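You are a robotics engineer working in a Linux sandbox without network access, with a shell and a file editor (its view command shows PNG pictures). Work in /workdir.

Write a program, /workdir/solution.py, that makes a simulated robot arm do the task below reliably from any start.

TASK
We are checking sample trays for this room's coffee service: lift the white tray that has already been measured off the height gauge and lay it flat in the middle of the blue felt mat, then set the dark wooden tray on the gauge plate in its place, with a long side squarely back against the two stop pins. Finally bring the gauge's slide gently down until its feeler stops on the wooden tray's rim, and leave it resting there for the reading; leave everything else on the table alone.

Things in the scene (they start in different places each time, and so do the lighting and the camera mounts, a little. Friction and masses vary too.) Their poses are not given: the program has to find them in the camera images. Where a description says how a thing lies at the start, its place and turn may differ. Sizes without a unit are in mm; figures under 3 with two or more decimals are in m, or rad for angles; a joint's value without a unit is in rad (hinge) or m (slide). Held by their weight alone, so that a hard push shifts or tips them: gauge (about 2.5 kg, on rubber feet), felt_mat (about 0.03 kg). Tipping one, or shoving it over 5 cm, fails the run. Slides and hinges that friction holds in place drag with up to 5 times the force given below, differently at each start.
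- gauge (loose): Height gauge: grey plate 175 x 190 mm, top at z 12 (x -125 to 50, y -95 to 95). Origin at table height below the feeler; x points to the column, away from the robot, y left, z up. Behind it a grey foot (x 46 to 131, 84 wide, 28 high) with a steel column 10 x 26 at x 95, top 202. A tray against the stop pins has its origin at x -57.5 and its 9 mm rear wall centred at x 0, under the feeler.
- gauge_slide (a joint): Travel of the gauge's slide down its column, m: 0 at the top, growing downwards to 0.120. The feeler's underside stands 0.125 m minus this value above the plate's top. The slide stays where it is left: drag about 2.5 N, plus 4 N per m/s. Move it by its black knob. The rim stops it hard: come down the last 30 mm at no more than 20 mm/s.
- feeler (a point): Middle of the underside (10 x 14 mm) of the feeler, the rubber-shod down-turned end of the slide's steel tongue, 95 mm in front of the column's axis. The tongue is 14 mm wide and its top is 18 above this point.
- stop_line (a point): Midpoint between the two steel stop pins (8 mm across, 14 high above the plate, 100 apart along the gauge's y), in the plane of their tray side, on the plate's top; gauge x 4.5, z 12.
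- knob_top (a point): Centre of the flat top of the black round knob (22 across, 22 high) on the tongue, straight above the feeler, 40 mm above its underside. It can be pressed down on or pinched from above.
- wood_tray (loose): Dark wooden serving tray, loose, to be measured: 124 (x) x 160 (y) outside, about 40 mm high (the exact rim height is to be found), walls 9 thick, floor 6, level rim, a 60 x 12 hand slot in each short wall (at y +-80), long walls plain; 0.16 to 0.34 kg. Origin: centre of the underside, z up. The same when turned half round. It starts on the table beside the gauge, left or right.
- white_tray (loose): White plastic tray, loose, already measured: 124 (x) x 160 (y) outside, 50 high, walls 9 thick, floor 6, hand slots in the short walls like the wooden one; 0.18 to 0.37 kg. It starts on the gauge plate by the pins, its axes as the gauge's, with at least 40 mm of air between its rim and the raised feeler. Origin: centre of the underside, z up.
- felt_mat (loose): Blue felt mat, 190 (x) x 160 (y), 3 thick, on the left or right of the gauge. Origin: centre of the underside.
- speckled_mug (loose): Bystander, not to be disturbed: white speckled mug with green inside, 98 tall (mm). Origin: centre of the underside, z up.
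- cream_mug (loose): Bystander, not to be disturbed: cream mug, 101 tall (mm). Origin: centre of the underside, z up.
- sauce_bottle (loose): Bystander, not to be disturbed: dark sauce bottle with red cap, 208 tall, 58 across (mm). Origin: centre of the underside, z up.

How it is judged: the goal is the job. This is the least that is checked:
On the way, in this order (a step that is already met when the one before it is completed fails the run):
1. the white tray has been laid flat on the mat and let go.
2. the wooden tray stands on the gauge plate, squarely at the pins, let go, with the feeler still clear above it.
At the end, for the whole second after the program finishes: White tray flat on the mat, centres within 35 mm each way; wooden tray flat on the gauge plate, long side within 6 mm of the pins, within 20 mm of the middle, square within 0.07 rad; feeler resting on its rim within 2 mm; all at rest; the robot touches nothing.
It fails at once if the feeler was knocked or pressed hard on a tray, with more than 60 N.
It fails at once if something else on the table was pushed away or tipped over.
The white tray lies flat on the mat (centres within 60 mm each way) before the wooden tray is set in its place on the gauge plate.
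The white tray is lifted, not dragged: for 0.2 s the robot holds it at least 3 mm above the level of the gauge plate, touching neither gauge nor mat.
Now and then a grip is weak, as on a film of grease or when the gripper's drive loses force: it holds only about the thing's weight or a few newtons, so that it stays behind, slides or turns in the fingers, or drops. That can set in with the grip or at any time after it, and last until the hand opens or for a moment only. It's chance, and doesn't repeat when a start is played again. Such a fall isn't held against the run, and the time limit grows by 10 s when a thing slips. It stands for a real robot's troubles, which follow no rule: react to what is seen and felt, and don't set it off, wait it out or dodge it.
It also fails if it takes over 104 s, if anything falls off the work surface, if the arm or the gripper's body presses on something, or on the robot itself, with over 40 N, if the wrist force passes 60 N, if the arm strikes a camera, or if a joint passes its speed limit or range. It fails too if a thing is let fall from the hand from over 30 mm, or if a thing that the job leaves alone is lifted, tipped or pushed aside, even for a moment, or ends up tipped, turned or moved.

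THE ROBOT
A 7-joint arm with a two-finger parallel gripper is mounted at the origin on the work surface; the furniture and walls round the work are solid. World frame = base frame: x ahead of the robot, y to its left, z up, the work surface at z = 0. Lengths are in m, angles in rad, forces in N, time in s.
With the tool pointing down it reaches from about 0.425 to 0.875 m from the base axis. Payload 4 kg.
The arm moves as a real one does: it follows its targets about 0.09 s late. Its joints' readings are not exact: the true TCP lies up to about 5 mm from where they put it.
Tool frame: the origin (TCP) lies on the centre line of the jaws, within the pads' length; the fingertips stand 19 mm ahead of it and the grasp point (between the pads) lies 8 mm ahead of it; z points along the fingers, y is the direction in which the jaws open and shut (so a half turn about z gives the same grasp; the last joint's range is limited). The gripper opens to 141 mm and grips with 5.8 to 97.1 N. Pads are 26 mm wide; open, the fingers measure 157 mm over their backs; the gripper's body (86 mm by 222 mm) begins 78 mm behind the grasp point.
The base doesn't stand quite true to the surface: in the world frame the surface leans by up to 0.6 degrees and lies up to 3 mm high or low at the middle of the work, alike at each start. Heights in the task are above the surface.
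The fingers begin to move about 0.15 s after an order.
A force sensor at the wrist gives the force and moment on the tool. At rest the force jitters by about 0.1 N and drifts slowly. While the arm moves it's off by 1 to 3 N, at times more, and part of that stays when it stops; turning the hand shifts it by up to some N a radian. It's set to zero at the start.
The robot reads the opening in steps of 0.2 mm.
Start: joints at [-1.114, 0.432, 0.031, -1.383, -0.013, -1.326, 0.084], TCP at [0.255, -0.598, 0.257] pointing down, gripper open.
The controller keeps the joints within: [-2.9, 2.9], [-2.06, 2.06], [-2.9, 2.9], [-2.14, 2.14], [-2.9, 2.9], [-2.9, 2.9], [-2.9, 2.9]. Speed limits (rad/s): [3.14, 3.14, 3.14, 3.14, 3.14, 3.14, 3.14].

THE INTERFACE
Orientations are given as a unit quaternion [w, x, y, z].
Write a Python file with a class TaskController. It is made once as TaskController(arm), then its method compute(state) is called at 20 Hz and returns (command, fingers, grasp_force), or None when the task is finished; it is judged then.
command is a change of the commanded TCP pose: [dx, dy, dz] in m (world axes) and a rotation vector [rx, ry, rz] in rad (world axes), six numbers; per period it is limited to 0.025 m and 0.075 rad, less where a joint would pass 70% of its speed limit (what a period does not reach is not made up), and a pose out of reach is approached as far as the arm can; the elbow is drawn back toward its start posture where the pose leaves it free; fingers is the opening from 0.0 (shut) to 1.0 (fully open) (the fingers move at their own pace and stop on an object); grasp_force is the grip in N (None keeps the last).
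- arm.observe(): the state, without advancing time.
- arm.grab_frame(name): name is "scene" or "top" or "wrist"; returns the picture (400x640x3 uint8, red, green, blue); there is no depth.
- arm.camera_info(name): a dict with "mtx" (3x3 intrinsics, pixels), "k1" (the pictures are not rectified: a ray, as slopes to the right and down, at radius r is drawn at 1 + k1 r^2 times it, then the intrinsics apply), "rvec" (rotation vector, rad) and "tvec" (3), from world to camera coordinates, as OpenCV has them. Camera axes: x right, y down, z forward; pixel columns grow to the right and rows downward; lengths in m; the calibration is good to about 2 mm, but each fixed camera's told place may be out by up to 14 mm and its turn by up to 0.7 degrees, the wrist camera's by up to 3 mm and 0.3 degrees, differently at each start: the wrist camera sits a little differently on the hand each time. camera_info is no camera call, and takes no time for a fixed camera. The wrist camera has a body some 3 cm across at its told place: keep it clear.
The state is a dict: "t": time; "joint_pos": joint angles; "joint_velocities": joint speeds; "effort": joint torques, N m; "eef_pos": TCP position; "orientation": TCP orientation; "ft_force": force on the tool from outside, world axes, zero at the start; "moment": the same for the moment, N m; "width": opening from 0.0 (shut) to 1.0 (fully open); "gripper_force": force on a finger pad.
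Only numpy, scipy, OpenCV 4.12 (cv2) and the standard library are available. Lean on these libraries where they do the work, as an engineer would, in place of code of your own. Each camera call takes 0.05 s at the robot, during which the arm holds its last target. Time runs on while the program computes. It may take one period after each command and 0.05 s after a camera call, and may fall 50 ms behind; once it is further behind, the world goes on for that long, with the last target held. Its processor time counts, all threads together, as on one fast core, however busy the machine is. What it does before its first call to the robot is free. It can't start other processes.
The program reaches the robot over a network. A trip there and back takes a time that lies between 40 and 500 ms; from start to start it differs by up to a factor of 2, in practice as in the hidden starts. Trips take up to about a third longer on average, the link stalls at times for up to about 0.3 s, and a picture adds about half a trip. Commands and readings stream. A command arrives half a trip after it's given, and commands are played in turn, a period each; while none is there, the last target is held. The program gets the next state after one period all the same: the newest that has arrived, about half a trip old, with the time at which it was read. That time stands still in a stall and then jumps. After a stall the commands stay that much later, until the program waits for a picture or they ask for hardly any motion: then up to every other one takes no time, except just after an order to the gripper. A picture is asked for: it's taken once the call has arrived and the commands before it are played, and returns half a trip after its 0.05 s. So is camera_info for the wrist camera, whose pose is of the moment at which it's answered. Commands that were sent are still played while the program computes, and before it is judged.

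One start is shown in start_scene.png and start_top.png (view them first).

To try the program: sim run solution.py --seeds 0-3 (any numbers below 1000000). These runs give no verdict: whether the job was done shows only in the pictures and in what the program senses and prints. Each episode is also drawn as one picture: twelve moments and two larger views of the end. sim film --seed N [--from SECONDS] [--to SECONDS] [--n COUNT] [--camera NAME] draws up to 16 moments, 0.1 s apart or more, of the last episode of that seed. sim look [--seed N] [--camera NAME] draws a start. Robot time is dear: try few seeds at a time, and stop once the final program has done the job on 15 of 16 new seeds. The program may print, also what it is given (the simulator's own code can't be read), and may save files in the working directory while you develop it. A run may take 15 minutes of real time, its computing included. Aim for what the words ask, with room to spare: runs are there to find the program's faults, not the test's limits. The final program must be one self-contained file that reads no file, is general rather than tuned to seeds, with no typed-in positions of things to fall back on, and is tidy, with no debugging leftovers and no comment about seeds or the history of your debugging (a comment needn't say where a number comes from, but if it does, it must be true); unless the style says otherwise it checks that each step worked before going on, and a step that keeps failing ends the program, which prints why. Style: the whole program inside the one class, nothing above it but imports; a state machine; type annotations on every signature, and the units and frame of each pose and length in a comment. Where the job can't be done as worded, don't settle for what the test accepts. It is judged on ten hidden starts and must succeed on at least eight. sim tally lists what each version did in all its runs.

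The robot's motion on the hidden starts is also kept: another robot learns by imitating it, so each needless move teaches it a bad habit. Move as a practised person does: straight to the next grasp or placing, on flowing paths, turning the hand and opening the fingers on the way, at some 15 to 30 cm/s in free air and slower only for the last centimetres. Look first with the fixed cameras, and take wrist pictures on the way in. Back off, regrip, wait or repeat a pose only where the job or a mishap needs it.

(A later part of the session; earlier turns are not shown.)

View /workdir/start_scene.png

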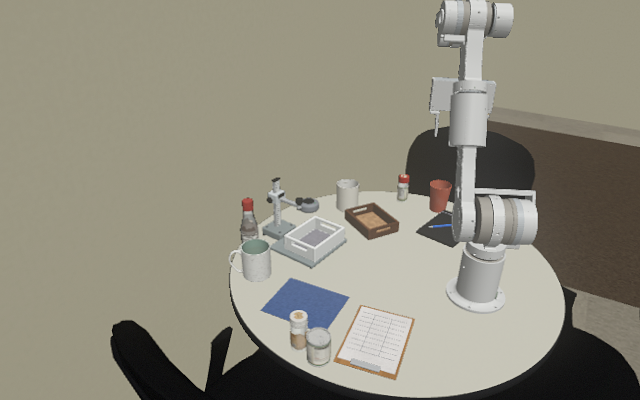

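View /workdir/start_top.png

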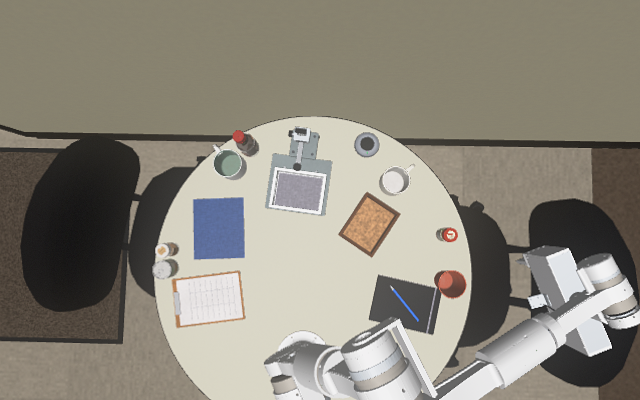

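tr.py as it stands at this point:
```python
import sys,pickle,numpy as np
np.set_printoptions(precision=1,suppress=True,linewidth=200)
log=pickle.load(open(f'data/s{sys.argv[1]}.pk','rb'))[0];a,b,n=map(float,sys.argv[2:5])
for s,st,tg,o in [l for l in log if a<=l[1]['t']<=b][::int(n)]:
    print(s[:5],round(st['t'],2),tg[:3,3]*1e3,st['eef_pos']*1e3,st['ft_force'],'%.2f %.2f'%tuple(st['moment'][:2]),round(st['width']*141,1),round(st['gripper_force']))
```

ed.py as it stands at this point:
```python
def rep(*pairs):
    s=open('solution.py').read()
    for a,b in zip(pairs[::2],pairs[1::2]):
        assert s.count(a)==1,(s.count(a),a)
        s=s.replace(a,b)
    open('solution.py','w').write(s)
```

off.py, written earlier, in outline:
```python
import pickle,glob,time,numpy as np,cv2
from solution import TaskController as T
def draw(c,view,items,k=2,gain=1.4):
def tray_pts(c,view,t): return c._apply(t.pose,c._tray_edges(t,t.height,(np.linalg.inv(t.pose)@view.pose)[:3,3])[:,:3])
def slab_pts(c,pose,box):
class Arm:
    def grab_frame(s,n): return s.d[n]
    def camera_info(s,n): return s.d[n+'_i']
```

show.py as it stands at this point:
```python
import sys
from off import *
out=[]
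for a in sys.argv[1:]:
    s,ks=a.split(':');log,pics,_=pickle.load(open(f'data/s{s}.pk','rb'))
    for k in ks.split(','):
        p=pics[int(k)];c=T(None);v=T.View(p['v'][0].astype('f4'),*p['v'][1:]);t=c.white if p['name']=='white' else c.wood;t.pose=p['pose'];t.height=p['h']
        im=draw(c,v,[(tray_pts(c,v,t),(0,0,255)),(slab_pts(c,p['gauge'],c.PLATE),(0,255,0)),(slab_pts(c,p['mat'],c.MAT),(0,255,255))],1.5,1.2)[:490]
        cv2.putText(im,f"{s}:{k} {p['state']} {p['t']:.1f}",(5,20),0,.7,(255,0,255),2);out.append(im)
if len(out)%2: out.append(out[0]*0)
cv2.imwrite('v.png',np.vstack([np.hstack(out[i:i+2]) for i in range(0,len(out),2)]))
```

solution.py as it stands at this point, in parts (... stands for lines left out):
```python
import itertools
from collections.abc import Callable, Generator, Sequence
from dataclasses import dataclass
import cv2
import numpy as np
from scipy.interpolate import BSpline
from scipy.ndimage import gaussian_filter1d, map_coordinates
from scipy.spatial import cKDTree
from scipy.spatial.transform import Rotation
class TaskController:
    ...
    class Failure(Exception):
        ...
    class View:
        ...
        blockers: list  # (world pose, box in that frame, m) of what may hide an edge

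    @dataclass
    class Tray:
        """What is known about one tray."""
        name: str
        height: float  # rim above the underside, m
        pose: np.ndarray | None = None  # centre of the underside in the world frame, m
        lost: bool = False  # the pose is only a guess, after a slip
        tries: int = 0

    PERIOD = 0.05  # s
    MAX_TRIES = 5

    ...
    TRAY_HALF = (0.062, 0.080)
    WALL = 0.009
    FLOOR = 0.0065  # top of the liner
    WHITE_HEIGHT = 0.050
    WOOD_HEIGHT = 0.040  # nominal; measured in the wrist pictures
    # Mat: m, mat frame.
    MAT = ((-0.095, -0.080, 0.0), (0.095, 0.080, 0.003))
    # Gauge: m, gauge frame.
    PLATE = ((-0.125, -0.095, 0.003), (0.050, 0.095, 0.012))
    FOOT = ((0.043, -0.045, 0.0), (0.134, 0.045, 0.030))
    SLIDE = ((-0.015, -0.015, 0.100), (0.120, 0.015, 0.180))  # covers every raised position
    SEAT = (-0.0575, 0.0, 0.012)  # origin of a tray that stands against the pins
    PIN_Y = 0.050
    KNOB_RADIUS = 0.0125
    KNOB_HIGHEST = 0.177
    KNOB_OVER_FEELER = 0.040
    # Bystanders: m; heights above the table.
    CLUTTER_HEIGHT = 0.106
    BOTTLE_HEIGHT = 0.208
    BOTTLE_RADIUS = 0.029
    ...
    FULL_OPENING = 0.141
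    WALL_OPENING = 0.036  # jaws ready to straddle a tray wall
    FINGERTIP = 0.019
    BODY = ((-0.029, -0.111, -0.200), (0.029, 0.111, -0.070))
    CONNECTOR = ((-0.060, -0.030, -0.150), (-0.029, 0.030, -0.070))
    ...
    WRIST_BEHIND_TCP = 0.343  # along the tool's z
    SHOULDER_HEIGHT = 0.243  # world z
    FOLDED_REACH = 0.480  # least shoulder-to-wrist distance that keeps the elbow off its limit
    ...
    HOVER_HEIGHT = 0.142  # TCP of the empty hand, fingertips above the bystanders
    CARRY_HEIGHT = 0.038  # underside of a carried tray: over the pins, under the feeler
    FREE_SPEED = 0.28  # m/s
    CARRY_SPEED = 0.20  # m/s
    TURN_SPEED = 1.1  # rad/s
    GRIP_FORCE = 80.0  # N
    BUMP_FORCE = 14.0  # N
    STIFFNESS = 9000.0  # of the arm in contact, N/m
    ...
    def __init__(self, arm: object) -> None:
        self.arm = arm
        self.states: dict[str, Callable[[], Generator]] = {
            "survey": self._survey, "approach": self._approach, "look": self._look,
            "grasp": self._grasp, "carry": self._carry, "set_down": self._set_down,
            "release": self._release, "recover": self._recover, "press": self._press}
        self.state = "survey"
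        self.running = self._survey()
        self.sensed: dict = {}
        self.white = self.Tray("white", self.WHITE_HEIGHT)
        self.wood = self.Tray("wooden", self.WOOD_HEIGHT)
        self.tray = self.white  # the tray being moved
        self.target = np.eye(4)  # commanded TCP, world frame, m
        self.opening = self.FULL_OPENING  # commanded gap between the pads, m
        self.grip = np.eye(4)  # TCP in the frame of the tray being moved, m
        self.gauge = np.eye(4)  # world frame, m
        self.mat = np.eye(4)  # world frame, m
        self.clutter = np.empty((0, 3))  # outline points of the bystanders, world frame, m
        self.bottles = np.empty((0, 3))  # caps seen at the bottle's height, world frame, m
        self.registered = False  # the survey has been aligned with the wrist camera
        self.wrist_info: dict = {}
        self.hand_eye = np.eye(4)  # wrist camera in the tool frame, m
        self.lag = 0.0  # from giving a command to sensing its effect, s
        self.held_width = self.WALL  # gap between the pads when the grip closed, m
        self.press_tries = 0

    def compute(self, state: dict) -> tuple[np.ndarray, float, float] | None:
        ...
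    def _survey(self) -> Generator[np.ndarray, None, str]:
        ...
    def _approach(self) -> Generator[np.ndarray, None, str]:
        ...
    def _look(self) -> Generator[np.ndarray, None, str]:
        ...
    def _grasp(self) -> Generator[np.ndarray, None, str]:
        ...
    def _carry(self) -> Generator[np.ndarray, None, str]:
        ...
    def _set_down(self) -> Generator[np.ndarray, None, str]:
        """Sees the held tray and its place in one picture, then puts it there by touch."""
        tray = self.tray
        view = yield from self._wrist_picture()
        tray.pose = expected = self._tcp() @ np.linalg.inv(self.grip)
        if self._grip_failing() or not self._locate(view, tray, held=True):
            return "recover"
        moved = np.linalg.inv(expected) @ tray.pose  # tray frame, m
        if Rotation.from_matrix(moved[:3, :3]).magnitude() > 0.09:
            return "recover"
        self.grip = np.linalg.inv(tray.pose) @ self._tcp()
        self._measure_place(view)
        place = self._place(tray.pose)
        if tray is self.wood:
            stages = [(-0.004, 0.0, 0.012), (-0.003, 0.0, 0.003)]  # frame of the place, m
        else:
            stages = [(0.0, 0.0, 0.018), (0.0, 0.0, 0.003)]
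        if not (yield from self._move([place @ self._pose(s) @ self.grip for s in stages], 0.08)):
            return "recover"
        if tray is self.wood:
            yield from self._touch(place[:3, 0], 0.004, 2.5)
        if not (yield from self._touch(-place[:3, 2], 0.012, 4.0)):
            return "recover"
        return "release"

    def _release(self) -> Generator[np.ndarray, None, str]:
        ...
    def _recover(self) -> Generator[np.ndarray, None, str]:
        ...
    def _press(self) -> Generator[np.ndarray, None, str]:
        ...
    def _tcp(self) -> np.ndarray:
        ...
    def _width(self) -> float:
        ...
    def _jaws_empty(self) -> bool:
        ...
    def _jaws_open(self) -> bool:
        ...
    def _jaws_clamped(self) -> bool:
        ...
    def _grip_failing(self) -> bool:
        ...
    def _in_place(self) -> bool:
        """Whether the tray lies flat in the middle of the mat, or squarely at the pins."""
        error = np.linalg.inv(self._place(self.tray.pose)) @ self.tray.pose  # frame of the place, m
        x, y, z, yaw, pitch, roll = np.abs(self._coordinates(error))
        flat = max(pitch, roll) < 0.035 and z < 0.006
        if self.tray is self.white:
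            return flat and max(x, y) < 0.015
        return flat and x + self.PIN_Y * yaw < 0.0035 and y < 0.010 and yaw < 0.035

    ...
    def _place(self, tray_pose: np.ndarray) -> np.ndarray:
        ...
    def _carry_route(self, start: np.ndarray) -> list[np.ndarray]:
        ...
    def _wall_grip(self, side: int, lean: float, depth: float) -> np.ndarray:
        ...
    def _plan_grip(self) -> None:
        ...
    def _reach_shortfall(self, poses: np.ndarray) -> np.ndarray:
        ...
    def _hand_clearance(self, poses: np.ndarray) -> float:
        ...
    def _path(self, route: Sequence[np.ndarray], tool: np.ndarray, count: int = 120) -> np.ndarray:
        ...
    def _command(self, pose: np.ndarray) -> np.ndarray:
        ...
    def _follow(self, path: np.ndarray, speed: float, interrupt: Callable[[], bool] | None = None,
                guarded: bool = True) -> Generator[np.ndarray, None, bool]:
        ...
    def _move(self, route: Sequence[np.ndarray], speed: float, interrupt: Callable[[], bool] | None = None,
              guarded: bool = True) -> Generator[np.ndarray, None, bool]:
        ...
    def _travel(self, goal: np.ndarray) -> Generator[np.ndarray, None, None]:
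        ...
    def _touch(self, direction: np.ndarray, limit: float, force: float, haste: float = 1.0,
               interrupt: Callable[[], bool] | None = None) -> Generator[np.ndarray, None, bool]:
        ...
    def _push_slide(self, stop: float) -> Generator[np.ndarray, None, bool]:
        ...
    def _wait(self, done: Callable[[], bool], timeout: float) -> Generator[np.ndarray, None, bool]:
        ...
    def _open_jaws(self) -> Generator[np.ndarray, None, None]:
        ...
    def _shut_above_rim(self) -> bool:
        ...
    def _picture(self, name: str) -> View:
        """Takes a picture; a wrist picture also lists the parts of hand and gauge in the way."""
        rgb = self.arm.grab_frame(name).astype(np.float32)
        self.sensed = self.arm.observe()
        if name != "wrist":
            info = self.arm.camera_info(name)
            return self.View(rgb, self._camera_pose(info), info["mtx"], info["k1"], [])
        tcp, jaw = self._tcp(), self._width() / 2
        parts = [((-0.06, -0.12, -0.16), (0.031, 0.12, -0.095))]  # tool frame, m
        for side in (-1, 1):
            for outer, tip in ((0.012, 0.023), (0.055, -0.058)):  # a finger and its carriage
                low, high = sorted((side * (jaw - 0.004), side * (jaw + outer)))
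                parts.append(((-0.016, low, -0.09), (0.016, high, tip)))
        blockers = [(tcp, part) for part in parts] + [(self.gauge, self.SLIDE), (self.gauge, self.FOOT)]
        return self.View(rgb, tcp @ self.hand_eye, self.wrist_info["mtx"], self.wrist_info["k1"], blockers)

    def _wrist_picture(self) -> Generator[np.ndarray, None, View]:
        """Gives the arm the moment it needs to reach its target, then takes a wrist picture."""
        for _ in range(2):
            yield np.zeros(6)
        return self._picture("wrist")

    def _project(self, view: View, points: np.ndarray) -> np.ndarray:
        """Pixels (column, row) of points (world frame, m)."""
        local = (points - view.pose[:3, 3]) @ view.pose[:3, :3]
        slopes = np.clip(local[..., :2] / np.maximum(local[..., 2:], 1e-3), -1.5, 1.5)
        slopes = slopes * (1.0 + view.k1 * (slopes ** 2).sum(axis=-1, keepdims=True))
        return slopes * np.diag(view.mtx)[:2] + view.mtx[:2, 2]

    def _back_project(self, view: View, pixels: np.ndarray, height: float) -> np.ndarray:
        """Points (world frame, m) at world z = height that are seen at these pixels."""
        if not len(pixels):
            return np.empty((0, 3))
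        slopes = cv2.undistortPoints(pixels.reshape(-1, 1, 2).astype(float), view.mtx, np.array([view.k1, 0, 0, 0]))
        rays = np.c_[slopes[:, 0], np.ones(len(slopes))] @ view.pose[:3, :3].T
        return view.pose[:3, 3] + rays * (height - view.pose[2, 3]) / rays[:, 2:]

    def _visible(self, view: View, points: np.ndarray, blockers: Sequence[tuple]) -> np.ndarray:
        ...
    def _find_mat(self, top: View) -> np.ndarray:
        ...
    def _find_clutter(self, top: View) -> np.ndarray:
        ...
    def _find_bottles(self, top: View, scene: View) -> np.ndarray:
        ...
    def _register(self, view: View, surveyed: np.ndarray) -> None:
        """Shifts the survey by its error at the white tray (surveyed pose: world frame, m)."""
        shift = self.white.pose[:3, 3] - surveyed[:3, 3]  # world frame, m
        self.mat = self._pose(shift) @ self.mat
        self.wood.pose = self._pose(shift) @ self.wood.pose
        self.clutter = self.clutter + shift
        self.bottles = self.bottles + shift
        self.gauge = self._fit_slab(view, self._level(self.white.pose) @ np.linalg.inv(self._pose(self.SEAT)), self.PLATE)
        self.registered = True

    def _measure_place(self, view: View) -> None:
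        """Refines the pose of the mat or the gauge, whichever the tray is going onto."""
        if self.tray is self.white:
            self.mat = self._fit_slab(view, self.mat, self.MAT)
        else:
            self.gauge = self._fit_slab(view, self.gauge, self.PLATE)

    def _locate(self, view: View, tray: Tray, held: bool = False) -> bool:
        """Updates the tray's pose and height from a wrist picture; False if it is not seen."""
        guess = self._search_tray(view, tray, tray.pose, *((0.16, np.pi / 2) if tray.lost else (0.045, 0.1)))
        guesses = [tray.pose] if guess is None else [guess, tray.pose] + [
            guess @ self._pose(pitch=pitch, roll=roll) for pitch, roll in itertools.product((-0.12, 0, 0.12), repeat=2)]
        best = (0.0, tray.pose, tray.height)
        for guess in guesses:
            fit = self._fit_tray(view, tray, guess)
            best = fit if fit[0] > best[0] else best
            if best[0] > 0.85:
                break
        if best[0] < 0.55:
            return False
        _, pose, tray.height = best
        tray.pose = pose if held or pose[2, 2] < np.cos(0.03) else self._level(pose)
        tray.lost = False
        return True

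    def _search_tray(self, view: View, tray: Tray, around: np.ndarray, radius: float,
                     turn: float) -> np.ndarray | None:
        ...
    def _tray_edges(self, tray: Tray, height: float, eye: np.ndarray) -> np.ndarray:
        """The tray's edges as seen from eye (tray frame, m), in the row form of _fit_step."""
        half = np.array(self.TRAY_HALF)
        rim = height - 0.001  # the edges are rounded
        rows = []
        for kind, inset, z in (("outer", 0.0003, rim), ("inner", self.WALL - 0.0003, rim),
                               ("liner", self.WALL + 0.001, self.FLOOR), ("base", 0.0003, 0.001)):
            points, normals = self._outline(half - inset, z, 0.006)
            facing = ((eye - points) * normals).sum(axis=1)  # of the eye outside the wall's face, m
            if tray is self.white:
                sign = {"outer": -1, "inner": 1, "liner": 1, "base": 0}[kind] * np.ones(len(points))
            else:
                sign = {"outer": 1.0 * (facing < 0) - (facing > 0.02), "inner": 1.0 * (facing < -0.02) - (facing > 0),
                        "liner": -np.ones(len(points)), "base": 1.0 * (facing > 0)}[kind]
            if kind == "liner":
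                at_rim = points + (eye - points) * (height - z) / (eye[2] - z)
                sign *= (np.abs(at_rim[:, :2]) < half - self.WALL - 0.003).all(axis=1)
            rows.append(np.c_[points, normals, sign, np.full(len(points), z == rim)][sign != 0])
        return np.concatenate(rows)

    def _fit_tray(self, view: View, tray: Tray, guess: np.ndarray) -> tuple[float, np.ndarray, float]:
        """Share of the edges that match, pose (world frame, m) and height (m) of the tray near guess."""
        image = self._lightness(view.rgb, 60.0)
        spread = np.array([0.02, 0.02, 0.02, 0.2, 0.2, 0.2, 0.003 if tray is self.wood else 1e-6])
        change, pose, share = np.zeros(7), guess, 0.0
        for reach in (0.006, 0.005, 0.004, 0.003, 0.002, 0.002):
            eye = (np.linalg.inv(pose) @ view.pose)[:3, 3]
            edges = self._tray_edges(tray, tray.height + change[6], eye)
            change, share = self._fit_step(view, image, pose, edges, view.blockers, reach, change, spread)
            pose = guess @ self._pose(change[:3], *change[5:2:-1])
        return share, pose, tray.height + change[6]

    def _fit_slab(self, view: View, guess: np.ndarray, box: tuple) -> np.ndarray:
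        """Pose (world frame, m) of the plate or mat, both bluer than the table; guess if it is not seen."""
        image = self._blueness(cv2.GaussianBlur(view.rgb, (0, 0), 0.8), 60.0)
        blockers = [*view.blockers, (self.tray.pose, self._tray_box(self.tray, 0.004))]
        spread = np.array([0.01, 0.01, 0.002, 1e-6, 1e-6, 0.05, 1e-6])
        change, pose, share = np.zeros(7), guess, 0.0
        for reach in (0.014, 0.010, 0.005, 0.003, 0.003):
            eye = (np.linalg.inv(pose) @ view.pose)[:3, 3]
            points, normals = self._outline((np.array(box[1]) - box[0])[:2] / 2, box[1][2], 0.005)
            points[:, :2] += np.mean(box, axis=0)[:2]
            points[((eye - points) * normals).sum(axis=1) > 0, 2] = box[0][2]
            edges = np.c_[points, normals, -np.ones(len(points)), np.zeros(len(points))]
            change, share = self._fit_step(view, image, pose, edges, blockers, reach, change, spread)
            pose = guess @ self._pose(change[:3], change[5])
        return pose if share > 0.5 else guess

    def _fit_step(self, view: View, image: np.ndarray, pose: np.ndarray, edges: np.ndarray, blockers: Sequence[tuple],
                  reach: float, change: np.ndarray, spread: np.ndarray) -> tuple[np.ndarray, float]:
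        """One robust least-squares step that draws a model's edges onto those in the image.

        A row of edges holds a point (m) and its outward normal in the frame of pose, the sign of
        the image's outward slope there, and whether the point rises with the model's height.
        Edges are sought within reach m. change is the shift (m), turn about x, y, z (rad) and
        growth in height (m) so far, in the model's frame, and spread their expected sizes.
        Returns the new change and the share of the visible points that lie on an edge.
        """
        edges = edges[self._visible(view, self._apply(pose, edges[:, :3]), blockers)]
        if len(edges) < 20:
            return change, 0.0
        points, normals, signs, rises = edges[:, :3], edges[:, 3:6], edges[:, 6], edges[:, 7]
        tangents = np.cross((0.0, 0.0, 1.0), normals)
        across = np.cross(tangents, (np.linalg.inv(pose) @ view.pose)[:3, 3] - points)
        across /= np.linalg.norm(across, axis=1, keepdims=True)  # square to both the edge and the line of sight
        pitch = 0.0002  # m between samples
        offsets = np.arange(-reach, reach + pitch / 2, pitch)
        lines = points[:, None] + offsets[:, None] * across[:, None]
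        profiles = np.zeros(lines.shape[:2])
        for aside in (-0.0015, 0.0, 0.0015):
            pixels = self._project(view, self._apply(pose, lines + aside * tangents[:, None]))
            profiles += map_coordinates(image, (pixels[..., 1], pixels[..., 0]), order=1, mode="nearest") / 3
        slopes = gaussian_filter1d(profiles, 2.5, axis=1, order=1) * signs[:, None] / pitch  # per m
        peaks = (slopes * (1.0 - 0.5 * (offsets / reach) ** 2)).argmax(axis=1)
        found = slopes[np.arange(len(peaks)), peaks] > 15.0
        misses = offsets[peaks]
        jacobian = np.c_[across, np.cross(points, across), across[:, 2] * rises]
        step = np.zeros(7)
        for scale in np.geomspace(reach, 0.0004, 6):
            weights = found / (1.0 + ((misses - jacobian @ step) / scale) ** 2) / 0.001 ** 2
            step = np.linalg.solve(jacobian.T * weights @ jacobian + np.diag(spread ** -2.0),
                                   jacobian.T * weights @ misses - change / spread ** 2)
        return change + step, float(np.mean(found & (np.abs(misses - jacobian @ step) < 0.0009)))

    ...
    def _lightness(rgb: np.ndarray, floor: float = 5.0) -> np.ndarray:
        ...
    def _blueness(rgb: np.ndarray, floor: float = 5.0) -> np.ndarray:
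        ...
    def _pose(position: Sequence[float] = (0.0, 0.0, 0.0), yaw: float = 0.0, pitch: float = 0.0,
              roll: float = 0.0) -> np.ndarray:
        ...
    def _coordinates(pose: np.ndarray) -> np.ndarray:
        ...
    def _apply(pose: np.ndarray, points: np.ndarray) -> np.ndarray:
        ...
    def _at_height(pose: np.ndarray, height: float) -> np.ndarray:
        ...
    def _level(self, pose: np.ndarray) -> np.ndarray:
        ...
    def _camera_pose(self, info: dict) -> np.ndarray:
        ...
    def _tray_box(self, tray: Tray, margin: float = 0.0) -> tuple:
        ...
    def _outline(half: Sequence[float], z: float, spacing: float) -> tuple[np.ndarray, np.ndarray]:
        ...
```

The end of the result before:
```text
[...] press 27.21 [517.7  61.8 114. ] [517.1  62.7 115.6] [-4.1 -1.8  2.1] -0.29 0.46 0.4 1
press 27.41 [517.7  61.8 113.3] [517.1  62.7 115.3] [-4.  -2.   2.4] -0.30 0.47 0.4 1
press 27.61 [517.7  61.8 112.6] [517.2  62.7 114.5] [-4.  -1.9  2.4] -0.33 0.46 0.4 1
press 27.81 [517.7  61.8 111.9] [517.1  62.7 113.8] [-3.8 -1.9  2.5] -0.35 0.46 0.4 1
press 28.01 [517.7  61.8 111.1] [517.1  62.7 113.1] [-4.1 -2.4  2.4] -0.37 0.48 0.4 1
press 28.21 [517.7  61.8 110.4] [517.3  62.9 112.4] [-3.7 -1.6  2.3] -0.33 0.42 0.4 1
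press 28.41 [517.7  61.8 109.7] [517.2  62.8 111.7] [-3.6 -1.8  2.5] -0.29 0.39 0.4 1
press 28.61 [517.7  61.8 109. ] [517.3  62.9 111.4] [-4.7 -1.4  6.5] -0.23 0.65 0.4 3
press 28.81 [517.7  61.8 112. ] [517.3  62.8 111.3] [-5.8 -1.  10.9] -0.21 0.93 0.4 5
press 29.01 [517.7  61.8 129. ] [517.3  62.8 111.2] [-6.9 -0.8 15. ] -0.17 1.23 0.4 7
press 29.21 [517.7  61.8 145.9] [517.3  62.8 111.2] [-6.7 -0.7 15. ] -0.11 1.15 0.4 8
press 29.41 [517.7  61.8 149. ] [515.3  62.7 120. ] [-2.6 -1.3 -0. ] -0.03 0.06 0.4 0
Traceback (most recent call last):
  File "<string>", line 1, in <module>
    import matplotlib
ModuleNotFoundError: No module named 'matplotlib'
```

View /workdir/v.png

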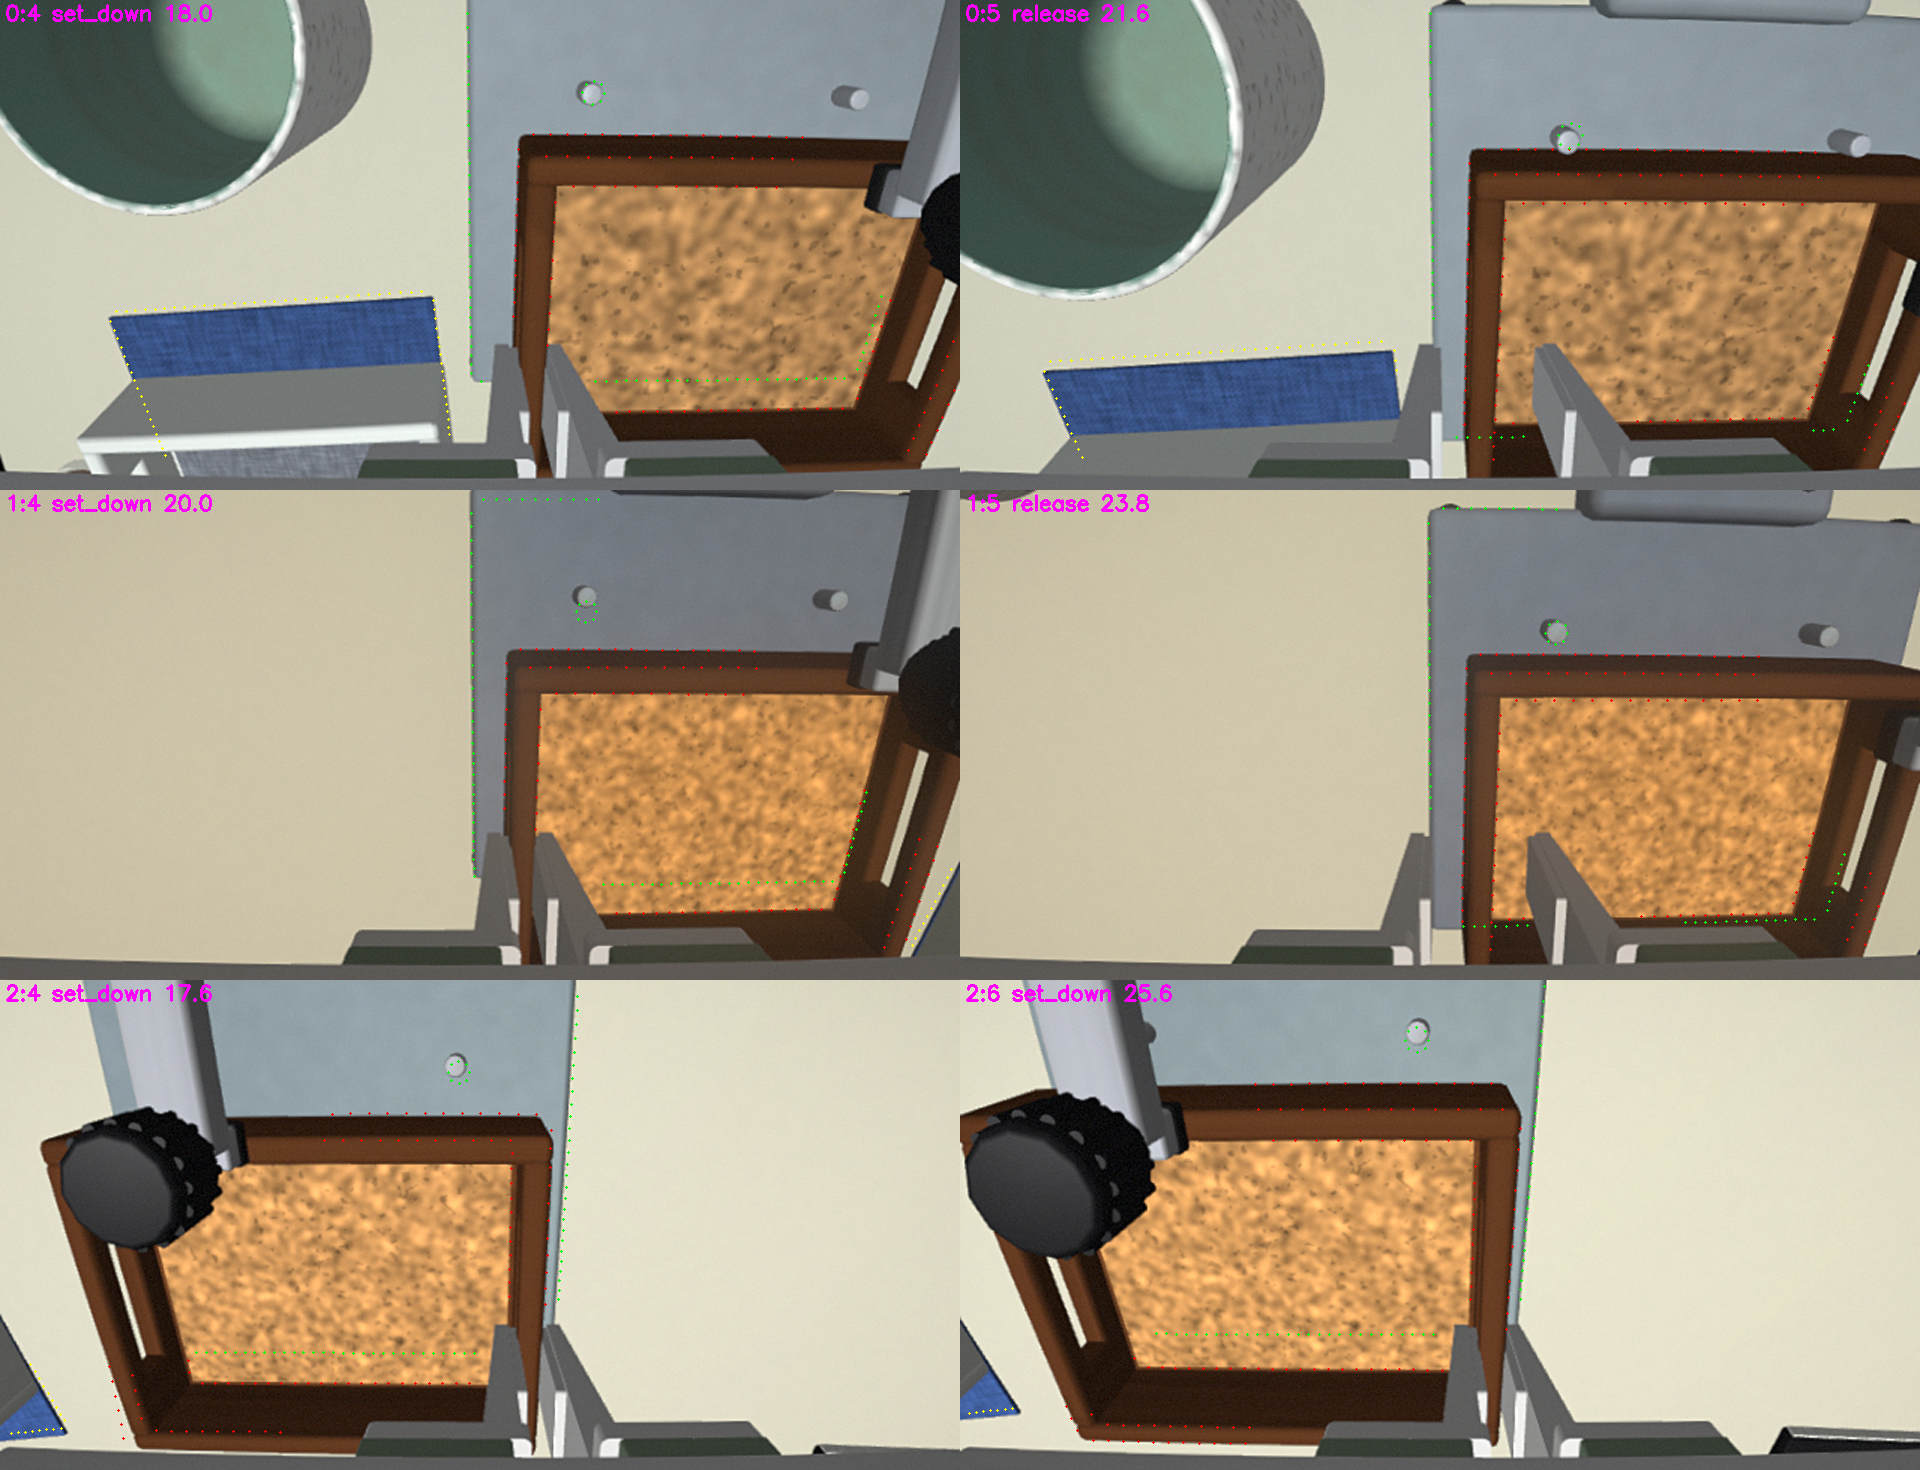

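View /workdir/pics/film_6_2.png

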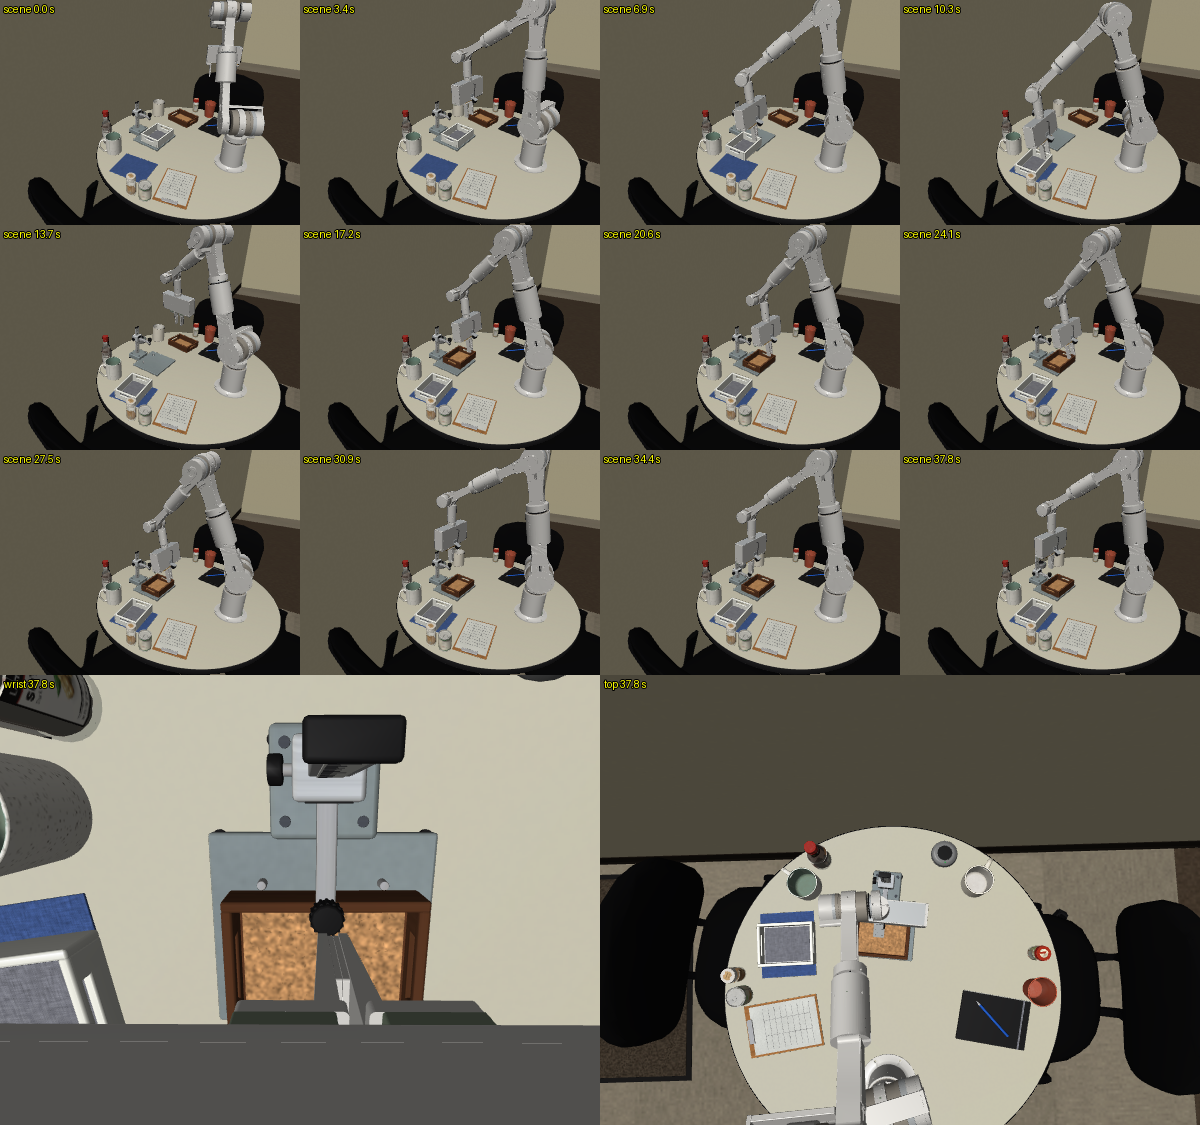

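```bash
cd /workdir; python3 tr.py 1 2.9 4.6 1; python3 tr.py 2 14.2 14.9 1; python3 - <<'E'
import pickle,numpy as np
log,pics=pickle.load(open('data/probe.pk','rb'))
np.set_printoptions(precision=1,suppress=True)
for st,p,q in log[33:46]: print(round(st['t'],2),st['eef_pos']*1e3,st['joint_velocities']*100)
E
```

```text
appro 2.91 [ 375.6 -271.   180.4] [ 332.1 -390.6  210.6] [ 0.3  0.4 -0.1] 0.02 -0.02 36.0 0
appro 2.97 [ 380.2 -258.4  177.5] [ 337.6 -375.9  207.2] [-0.1  0.8  0.2] 0.01 -0.01 36.0 0
appro 3.02 [ 384.8 -245.8  174.5] [ 342.3 -363.3  204.2] [ 0.7  0.8 -0.2] 0.01 -0.02 36.0 0
appro 3.07 [ 389.5 -233.2  171.5] [ 346.9 -350.6  201.2] [ 0.   0.7 -0.1] 0.02 -0.01 36.0 0
appro 3.12 [ 394.1 -220.6  168.6] [ 351.6 -338.   198.3] [1.3 0.6 0.2] 0.00 -0.01 36.0 0
appro 3.17 [ 398.7 -208.   165.6] [ 356.3 -325.5  195.4] [0.4 1.  0.2] 0.01 -0.01 36.0 0
appro 3.22 [ 403.3 -195.4  162.7] [ 360.9 -312.8  192.4] [ 1.2  1.3 -0.4] 0.01 -0.02 36.0 0
appro 3.27 [ 407.9 -182.8  159.7] [ 365.6 -300.2  189.5] [ 0.7  1.3 -0.5] 0.01 -0.01 36.0 0
appro 3.31 [ 412.5 -170.2  156.8] [ 369.5 -289.7  187. ] [ 0.3  1.8 -0.3] 0.01 -0.00 36.0 0
appro 3.37 [ 417.  -157.7  153.9] [ 374.9 -275.   183.6] [ 0.   1.1 -0.4] 0.02 -0.02 36.0 0
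appro 3.42 [ 421.4 -145.8  151.1] [ 379.6 -262.4  180.6] [1.6 1.5 0.6] 0.02 -0.02 36.0 0
appro 3.47 [ 425.4 -134.9  148.5] [ 384.2 -249.7  177.6] [0.7 1.4 0.2] 0.03 -0.00 36.0 0
appro 3.52 [ 428.8 -125.6  146.3] [ 388.9 -237.1  174.7] [-0.7  1.3  0.2] 0.02 -0.03 36.0 0
appro 3.57 [ 431.5 -118.2  144.6] [ 393.6 -224.5  171.7] [-0.1  1.2 -1. ] 0.02 -0.01 36.0 0
appro 3.62 [ 433.4 -113.   143.4] [ 398.2 -211.9  168.8] [ 1.   1.2 -0.9] 0.02 0.00 36.0 0
appro 3.67 [ 434.6 -109.7  142.6] [ 402.9 -199.3  165.8] [ 0.1  1.7 -0.6] 0.03 -0.01 36.0 0
appro 3.72 [ 435.2 -108.   142.2] [ 407.5 -186.7  163. ] [ 0.8  1.5 -0.4] 0.01 -0.02 36.0 0
appro 3.77 [ 435.5 -107.3  142. ] [ 412.2 -174.1  160.6] [ 0.8  2.2 -0.6] 0.04 -0.00 36.0 0
appro 3.82 [ 435.5 -107.2  142. ] [ 416.9 -161.6  158.4] [ 1.4  1.8 -0.2] 0.03 0.00 36.0 0
look 3.87 [ 435.5 -107.2  142. ] [ 421.5 -149.3  156.1] [ 0.3  2.  -0.7] 0.04 -0.01 36.0 0
look 3.91 [ 435.5 -107.2  142. ] [ 425.1 -139.2  154.1] [-0.3  2.  -0.4] 0.04 -0.01 36.0 0
grasp 3.97 [ 435.6 -107.2  142. ] [ 430.  -125.5  151.6] [ 1.1  6.1 -1.8] 0.44 -0.09 36.0 0
grasp 14.22 [ 451.3 -323.    48.1] [ 452.7 -320.7   63.7] [-1.1  0.7 -0.9] 0.29 -0.06 36.0 0
grasp 14.28 [ 451.3 -323.    48.1] [ 452.7 -320.4   57. ] [-0.6  1.  -1.1] 0.29 -0.10 36.0 0
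grasp 14.33 [ 451.3 -323.    48.1] [ 452.3 -320.7   53. ] [-0.5  1.3 -0.9] 0.28 -0.07 36.0 0
grasp 14.38 [ 451.3 -323.    48.1] [ 451.9 -321.    50.4] [-0.6  0.6 -0.8] 0.27 -0.07 36.0 0
grasp 14.43 [ 451.3 -323.    48.1] [ 451.7 -321.3   49.1] [-0.8  0.5 -0.7] 0.26 -0.06 36.0 0
grasp 14.48 [ 451.3 -323.    48.1] [ 451.6 -321.7   48.6] [-0.9  0.7 -0.2] 0.26 -0.07 36.0 0
grasp 14.53 [ 451.3 -323.    48.1] [ 451.5 -322.    48.5] [-0.8  0.7 -0.4] 0.27 -0.07 36.0 0
grasp 14.58 [ 451.3 -323.    48.1] [ 451.4 -322.2   48.6] [-0.7  0.9 -0.1] 0.24 -0.08 36.0 0
grasp 14.63 [ 451.3 -323.    48.1] [ 451.3 -322.3   48.7] [-0.6  0.7  0.2] 0.25 -0.06 34.9 0
grasp 14.68 [ 451.3 -323.    48.1] [ 451.1 -322.4   48.7] [-0.5  0.7 -0. ] 0.25 -0.07 30.2 0
grasp 14.73 [ 451.3 -323.    48.1] [ 451.  -322.5   48.7] [-0.7  0.8  0.1] 0.26 -0.06 24.0 0
grasp 14.78 [ 451.3 -323.    48.1] [ 450.9 -322.5   48.6] [-0.7  0.8 -0.2] 0.25 -0.07 17.0 0
grasp 14.83 [ 451.3 -323.    48.1] [ 451.2 -322.5   48.6] [-0.6  0.4 -0.8] 0.23 -0.11 10.0 0
carry 14.88 [ 451.3 -323.    48.2] [ 451.4 -322.6   48.6] [-0.3  0.7  0.9] 0.16 -0.08 8.5 80
1.56 [ 425.3 -329.7  209.6] [ 37.1  -2.8  10.7 -11.8  -2.4   8.9   6.2]
1.61 [ 431.4 -320.1  208. ] [30.  -1.2  7.4 -9.4 -2.   7.8  5.6]
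1.66 [ 436.  -312.5  206.5] [27.1 -0.5  5.7 -7.9 -2.4  6.7  5.1]
1.7 [ 439.4 -306.7  205.2] [24.5  0.1  4.5 -6.7 -1.4  6.1  4.6]
2.28 [ 447.4 -292.7  201.1] [-0.   0.7 -4.4 -0.4  0.3 -0.5 -0.1]
2.33 [ 446.6 -293.4  200.9] [ 1.   0.6 -3.7 -0.3  0.1  0.  -0.1]
2.38 [ 446.2 -293.7  200.7] [ 1.3  0.4 -2.  -0.2  0.   0.2  0.2]
2.43 [ 446.3 -293.5  200.6] [ 1.9  0.4  0.4 -0.1  0.1  0.1 -0.2]
2.48 [ 446.6 -292.9  200.4] [ 5.5  0.2 -2.6 -0.9 -0.2  1.8 -0. ]
2.53 [ 447.  -291.9  199.9] [ 9.6 -0.3 -4.6 -4.4  1.5  4.4  2.6]
2.58 [ 447.4 -289.5  198.5] [13.5  0.2 -4.5 -9.9  2.4  8.5  6.1]
2.63 [ 447.6 -285.8  196. ] [ 17.   -0.1  -4.2 -15.3   2.3  12.3  10. ]
2.68 [ 447.6 -281.   192.4] [ 19.6  -0.6  -3.8 -20.6   2.4  16.6  13.8]
```

```bash
cd /workdir; python3 - <<'E'
from ed import rep
s=open('solution.py').read()
a=s.index('    def _fit_slab');b=s.index('    def _fit_step')
rep(s[a:b],'''    def _fit_gauge(self, view: View, guess: np.ndarray) -> np.ndarray:
        """The gauge's pose (world frame, m) near guess, from the plate's edges and the pins' bright tops."""
        pose = self._fit_slab(view, guess, self.PLATE)
        light = self._lightness(cv2.GaussianBlur(view.rgb, (0, 0), 0.8))
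        angles = np.linspace(0.0, 2 * np.pi, 16, endpoint=False)
        spokes = np.c_[np.cos(angles), np.sin(angles), np.zeros(16)]
        shifts = np.mgrid[-16:17, -16:17, 0:1].reshape(3, -1).T * 0.0005  # gauge frame, m
        pins, shift = [], np.zeros(3)
        for top in np.array(self.PIN_TOPS):
            inside, outside = (self._sample(view, light, self._apply(pose, top + shifts[:, None] + radius * spokes))
                               for radius in (self.PIN_RADIUS - 0.0015, self.PIN_RADIUS + 0.001))
            contrast = np.percentile(inside - outside, 15, axis=1)
            if contrast.max() > 0.05:
                shift = shifts[contrast.argmax()]
                pins.append(np.c_[top + (self.PIN_RADIUS - 0.0003) * spokes, spokes, np.tile((-1, 0, 1), (16, 1))])
        return self._fit_slab(view, pose @ self._pose(shift), self.PLATE, pins) if pins else pose

    def _fit_slab(self, view: View, guess: np.ndarray, box: tuple, pins: Sequence[np.ndarray] = ()) -> np.ndarray:
        """Pose (world frame, m) of the plate or mat, both bluer than the table; guess if it is not seen."""
        smooth = cv2.GaussianBlur(view.rgb, (0, 0), 0.8)
        images = [self._blueness(smooth, 60.0), self._lightness(smooth, 60.0)]
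        blockers = [*view.blockers, (self.tray.pose, self._tray_box(self.tray, 0.003))]
        spread = np.array([0.01, 0.01, 0.002, 1e-6, 1e-6, 0.05, 1e-6])
        change, pose, share = np.zeros(7), guess, 0.0
        for reach in (0.003, 0.002, 0.002) if pins else (0.014, 0.010, 0.005, 0.003):
            eye = (np.linalg.inv(pose) @ view.pose)[:3, 3]  # frame of the slab, m
            points, normals = self._outline((np.array(box[1]) - box[0])[:2] / 2, box[1][2], 0.005)
            points[:, :2] += np.mean(box, axis=0)[:2]
            points[((eye - points) * normals).sum(axis=1) > 0, 2] = box[0][2]
            edges = np.c_[points, normals, np.tile((-1, 0, 0), (len(points), 1))]
            edges = np.concatenate([edges[self._visible(view, self._apply(pose, points), blockers)], *pins])
            change, share = self._fit_step(view, images, pose, edges, reach, change, spread)
            pose = guess @ self._pose(change[:3], change[5])
        return pose if share > 0.5 else guess

''',
'''image: np.ndarray, pose: np.ndarray, edges: np.ndarray, blockers: Sequence[tuple],''','''images: Sequence[np.ndarray], pose: np.ndarray, edges: np.ndarray,''',
'''        the image's outward slope there, and whether the point rises with the model's height.
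''','''        the outward slope there, whether it rises with the model's height, and which image shows it.
''','share of the visible points','share of the points',
'''        edges = edges[self._visible(view, self._apply(pose, edges[:, :3]), blockers)]
        if len(edges) < 20:''','''        if len(edges) < 15:''',
'''        for aside in (-0.0015, 0.0, 0.0015):
            pixels = self._project(view, self._apply(pose, lines + aside * tangents[:, None]))
            profiles += map_coordinates(image, (pixels[..., 1], pixels[..., 0]), order=1, mode="nearest") / 3
''','''        for (index, image), aside in itertools.product(enumerate(images), (-0.0008, 0.0, 0.0008)):
            rows = edges[:, 8] == index
            profiles[rows] += self._sample(view, image, self._apply(pose, lines[rows] + aside * tangents[rows, None])) / 3
''',
'''np.full(len(points), z == rim)][sign''','''np.tile((z == rim, 0), (len(points), 1))][sign''',
'''            change, share = self._fit_step(view, image, pose, edges, view.blockers, reach, change, spread)
''','''            edges = edges[self._visible(view, self._apply(pose, edges[:, :3]), view.blockers)]
            change, share = self._fit_step(view, [image], pose, edges, reach, change, spread)
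''',
'''        spread = np.array([0.02, 0.02, 0.02, 0.2, 0.2, 0.2, 0.003 if tray is self.wood else 1e-6])
        change, pose, share = np.zeros(7), guess, 0.0
        for reach in (0.006, 0.005, 0.004, 0.003, 0.002, 0.002):
            eye = (np.linalg.inv(pose) @ view.pose)[:3, 3]
''','''        change, pose, share = np.zeros(7), guess, 0.0
        for reach, tilt in ((0.007, 0.002), (0.005, 0.004), (0.005, 0.02), (0.004, 0.1), (0.003, 0.1), (0.002, 0.1)):
            spread = np.array([0.02, 0.02, 0.02, tilt, tilt, 0.2, 1e-6 if tray.height_known else min(tilt / 10, 0.003)])
            eye = (np.linalg.inv(pose) @ view.pose)[:3, 3]  # tray frame, m
''',
'''        pose: np.ndarray | None = None''','''        height_known: bool
        pose: np.ndarray | None = None''',
'self.WHITE_HEIGHT)','self.WHITE_HEIGHT, height_known=True)','self.WOOD_HEIGHT)','self.WOOD_HEIGHT, height_known=False)',
'''            best = fit if fit[0] > best[0] else best
            if best[0] > 0.85:''','''            best = fit if fit[0] > best[0] + 0.02 else best
            if best[0] > 0.95:''',
'''        tray.lost = False
''','''        tray.lost, tray.height_known = False, True
''',
'''    SLIDE = ((-0.015, -0.015, 0.100), (0.120, 0.015, 0.180))  # covers every raised position
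''','''    KNOB = ((-0.013, -0.013, 0.120), (0.013, 0.013, 0.177))  # covers every raised position
    TONGUE = ((-0.007, -0.009, 0.102), (0.120, 0.009, 0.155))  # likewise
''','''    PIN_Y = 0.050
''','''    PIN_TOPS = ((0.0085, -0.050, 0.026), (0.0085, 0.050, 0.026))
    PIN_RADIUS = 0.004
''','self.PIN_Y *','self.PIN_TOPS[1][1] *',
'[(self.gauge, self.SLIDE), (self.gauge, self.FOOT)]','[(self.gauge, part) for part in (self.KNOB, self.TONGUE, self.FOOT)]',
'''self._fit_slab(view, self._level(self.white.pose) @ np.linalg.inv(self._pose(self.SEAT)), self.PLATE)''','''self._fit_gauge(view, self._level(self.white.pose) @ np.linalg.inv(self._pose(self.SEAT)))''',
'self._fit_slab(view, self.gauge, self.PLATE)','self._fit_gauge(view, self.gauge)',
'''    def _back_project(''','''    def _sample(self, view: View, image: np.ndarray, points: np.ndarray) -> np.ndarray:
        """Values of a one-channel image of the view where it shows the points (world frame, m)."""
        pixels = self._project(view, points)
        return map_coordinates(image, (pixels[..., 1], pixels[..., 0]), order=1, mode="nearest")

    def _back_project(''',
'for _ in range(2):','for _ in range(3):',
'''            yield from self._touch(place[:3, 0], 0.004, 2.5)''','''            yield from self._touch(place[:3, 0], 0.008, 1.8)''','0.012, 4.0))','0.012, 3.5))',
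'(-0.003, 0.0, 0.003)]','(-0.002, 0.0, 0.003)]',
)
E
cat > rep.py <<'E'
import sys
from off import *
rng=np.random.default_rng(0)
for s in sys.argv[1:]:
    log,pics,_=pickle.load(open(f'data/s{s}.pk','rb'))
    for k,p in enumerate(pics):
        c=T(None);v=T.View(p['v'][0].astype('f4'),*p['v'][1:]);t=c.tray=c.white if p['name']=='white' else c.wood;E=[];G=[]
        for j in range(6):
            t.pose=p['pre'][0]@c._pose(rng.uniform(-1,1,3)*[.006,.006,.004]*(j>0),rng.uniform(-.02,.02)*(j>0));t.height=p['pre'][1];t.lost=p['pre'][2] or j==5;t.height_known=t.height!=.04
            ok=c._locate(v,t,True);E.append(np.r_[c._coordinates(t.pose),t.height,ok]);E[-1][3]=(E[-1][3]-E[0][3]+1.57)%np.pi-1.57+E[0][3]
            if k==0 or (t is c.wood and p['state']!='look'): G.append(c._coordinates(c._fit_gauge(v,p['gauge']@c._pose(rng.uniform(-1,1,3)*[.003,.004,.003],rng.uniform(-.01,.01))))[:4])
        print(s,k,p['state'],E[0],'ptp',np.ptp(E,axis=0)[:3].max().round(4),np.ptp(E,axis=0)[3:].max().round(3),*((np.mean(G,0),np.ptp(G,axis=0)) if G else ()))
E
OPENBLAS_NUM_THREADS=1 python3 rep.py 0 1 2
```

```text
0 0 look [ 0.4603  0.0736  0.0123 -0.1392 -0.006  -0.0017  0.05    1.    ] ptp 0.0001 0.001 [ 0.5167  0.058  -0.0002 -0.1433] [0.0004 0.0002 0.0039 0.0008]
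0 1 set_down [ 0.3654  0.2729  0.0401 -0.0874  0.0027  0.027   0.05    1.    ] ptp 0.0002 0.003
0 2 release [ 0.3636  0.2699  0.0035 -0.0698 -0.0025  0.0012  0.05    1.    ] ptp 0.0001 0.001
0 3 look [ 0.3894 -0.218   0.0022 -0.5149  0.0039 -0.0063  0.0403  1.    ] ptp 0.0 0.0
0 4 set_down [ 0.452   0.0679  0.0387 -0.1419  0.0086  0.0052  0.0404  1.    ] ptp 0.0001 0.001 [ 0.5171  0.0611 -0.0001 -0.1398] [0.0002 0.0001 0.0009 0.0017]
0 5 release [ 0.4585  0.072   0.0128 -0.1383  0.0128 -0.0046  0.0402  1.    ] ptp 0.0001 0.001 [ 0.5154  0.0622  0.0001 -0.1365] [0.0001 0.0001 0.0006 0.0009]
1 0 look [ 0.4421 -0.0504  0.0101  0.1318  0.0095  0.0017  0.05    1.    ] ptp 0.0 0.001 [ 0.5007 -0.0408 -0.0026  0.1377] [0.0004 0.0006 0.0038 0.0006]
1 1 set_down [ 0.3879 -0.2962  0.0416 -0.0151  0.0061 -0.019   0.05    1.    ] ptp 0.0203 0.057
1 2 release [ 0.3849 -0.2956  0.0064 -0.0015  0.0093 -0.0148  0.05    1.    ] ptp 0.0001 0.002
1 3 look [ 0.4036  0.3016 -0.0022  0.8522  0.004   0.0013  0.0408  1.    ] ptp 0.0 0.001
1 4 set_down [ 0.4345 -0.0461  0.038   0.1394  0.0127  0.0146  0.0408  1.    ] ptp 0.0001 0.001 [ 0.5057 -0.0381  0.0001  0.1426] [0.0001 0.0001 0.0009 0.0012]
1 5 release [ 0.4428 -0.0463  0.0136  0.1425  0.0128 -0.004   0.0407  1.    ] ptp 0.0001 0.001 [ 0.5047 -0.0387  0.0003  0.1441] [0.0001 0.0001 0.0009 0.0015]
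1 6 look [ 0.4429 -0.0469  0.0131  0.1394  0.0054 -0.0038  0.0408  1.    ] ptp 0.0 0.0
1 7 set_down [ 0.439  -0.0449  0.0375  0.1423  0.0118  0.0086  0.0408  1.    ] ptp 0.0 0.001 [ 0.5053 -0.0412 -0.0005  0.136 ] [0.0001 0.0001 0.0011 0.0013]
1 8 release [ 0.4475 -0.0486  0.0136  0.1349  0.014  -0.0046  0.0406  1.    ] ptp 0.0 0.0 [ 0.5046 -0.0388  0.0002  0.1428] [0.     0.0001 0.0008 0.0011]
2 0 look [ 0.4195  0.0073  0.0109 -0.1304  0.0035 -0.0174  0.05    1.    ] ptp 0.0008 0.021 [ 0.4777 -0.0037 -0.0015 -0.1209] [0.0001 0.0001 0.0016 0.0013]
2 1 set_down [ 0.402   0.2819  0.0409  0.0338 -0.0017 -0.0311  0.05    1.    ] ptp 0.0 0.0
2 2 release [ 0.4049  0.2812  0.0022  0.0295  0.0006 -0.0209  0.05    1.    ] ptp 0.0001 0.002
2 3 look [ 0.383  -0.2863  0.0016  1.3095  0.0078  0.0113  0.0409  1.    ] ptp 0.0 0.001
2 4 set_down [ 0.4084  0.005   0.0371 -0.1236  0.0207 -0.0056  0.0409  1.    ] ptp 0.0005 0.005 [ 0.4776 -0.0019  0.     -0.1193] [0.0003 0.0002 0.0016 0.001 ]
2 5 look [ 0.4066  0.0037  0.0063 -0.128   0.0449  0.0086  0.0453  1.    ] ptp 0.0001 0.001
2 6 set_down [ 0.4102  0.0047  0.0394 -0.1215  0.0196 -0.0033  0.041   1.    ] ptp 0.0001 0.002 [ 0.4774 -0.0034 -0.0007 -0.1219] [0.0008 0.0006 0.0049 0.0022]
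2 7 release [ 0.4179  0.0046  0.0128 -0.1203  0.0121  0.0049  0.0404  1.    ] ptp 0.0001 0.0 [ 0.477  -0.0014 -0.0001 -0.1189] [0.0001 0.0001 0.0006 0.0012]
```

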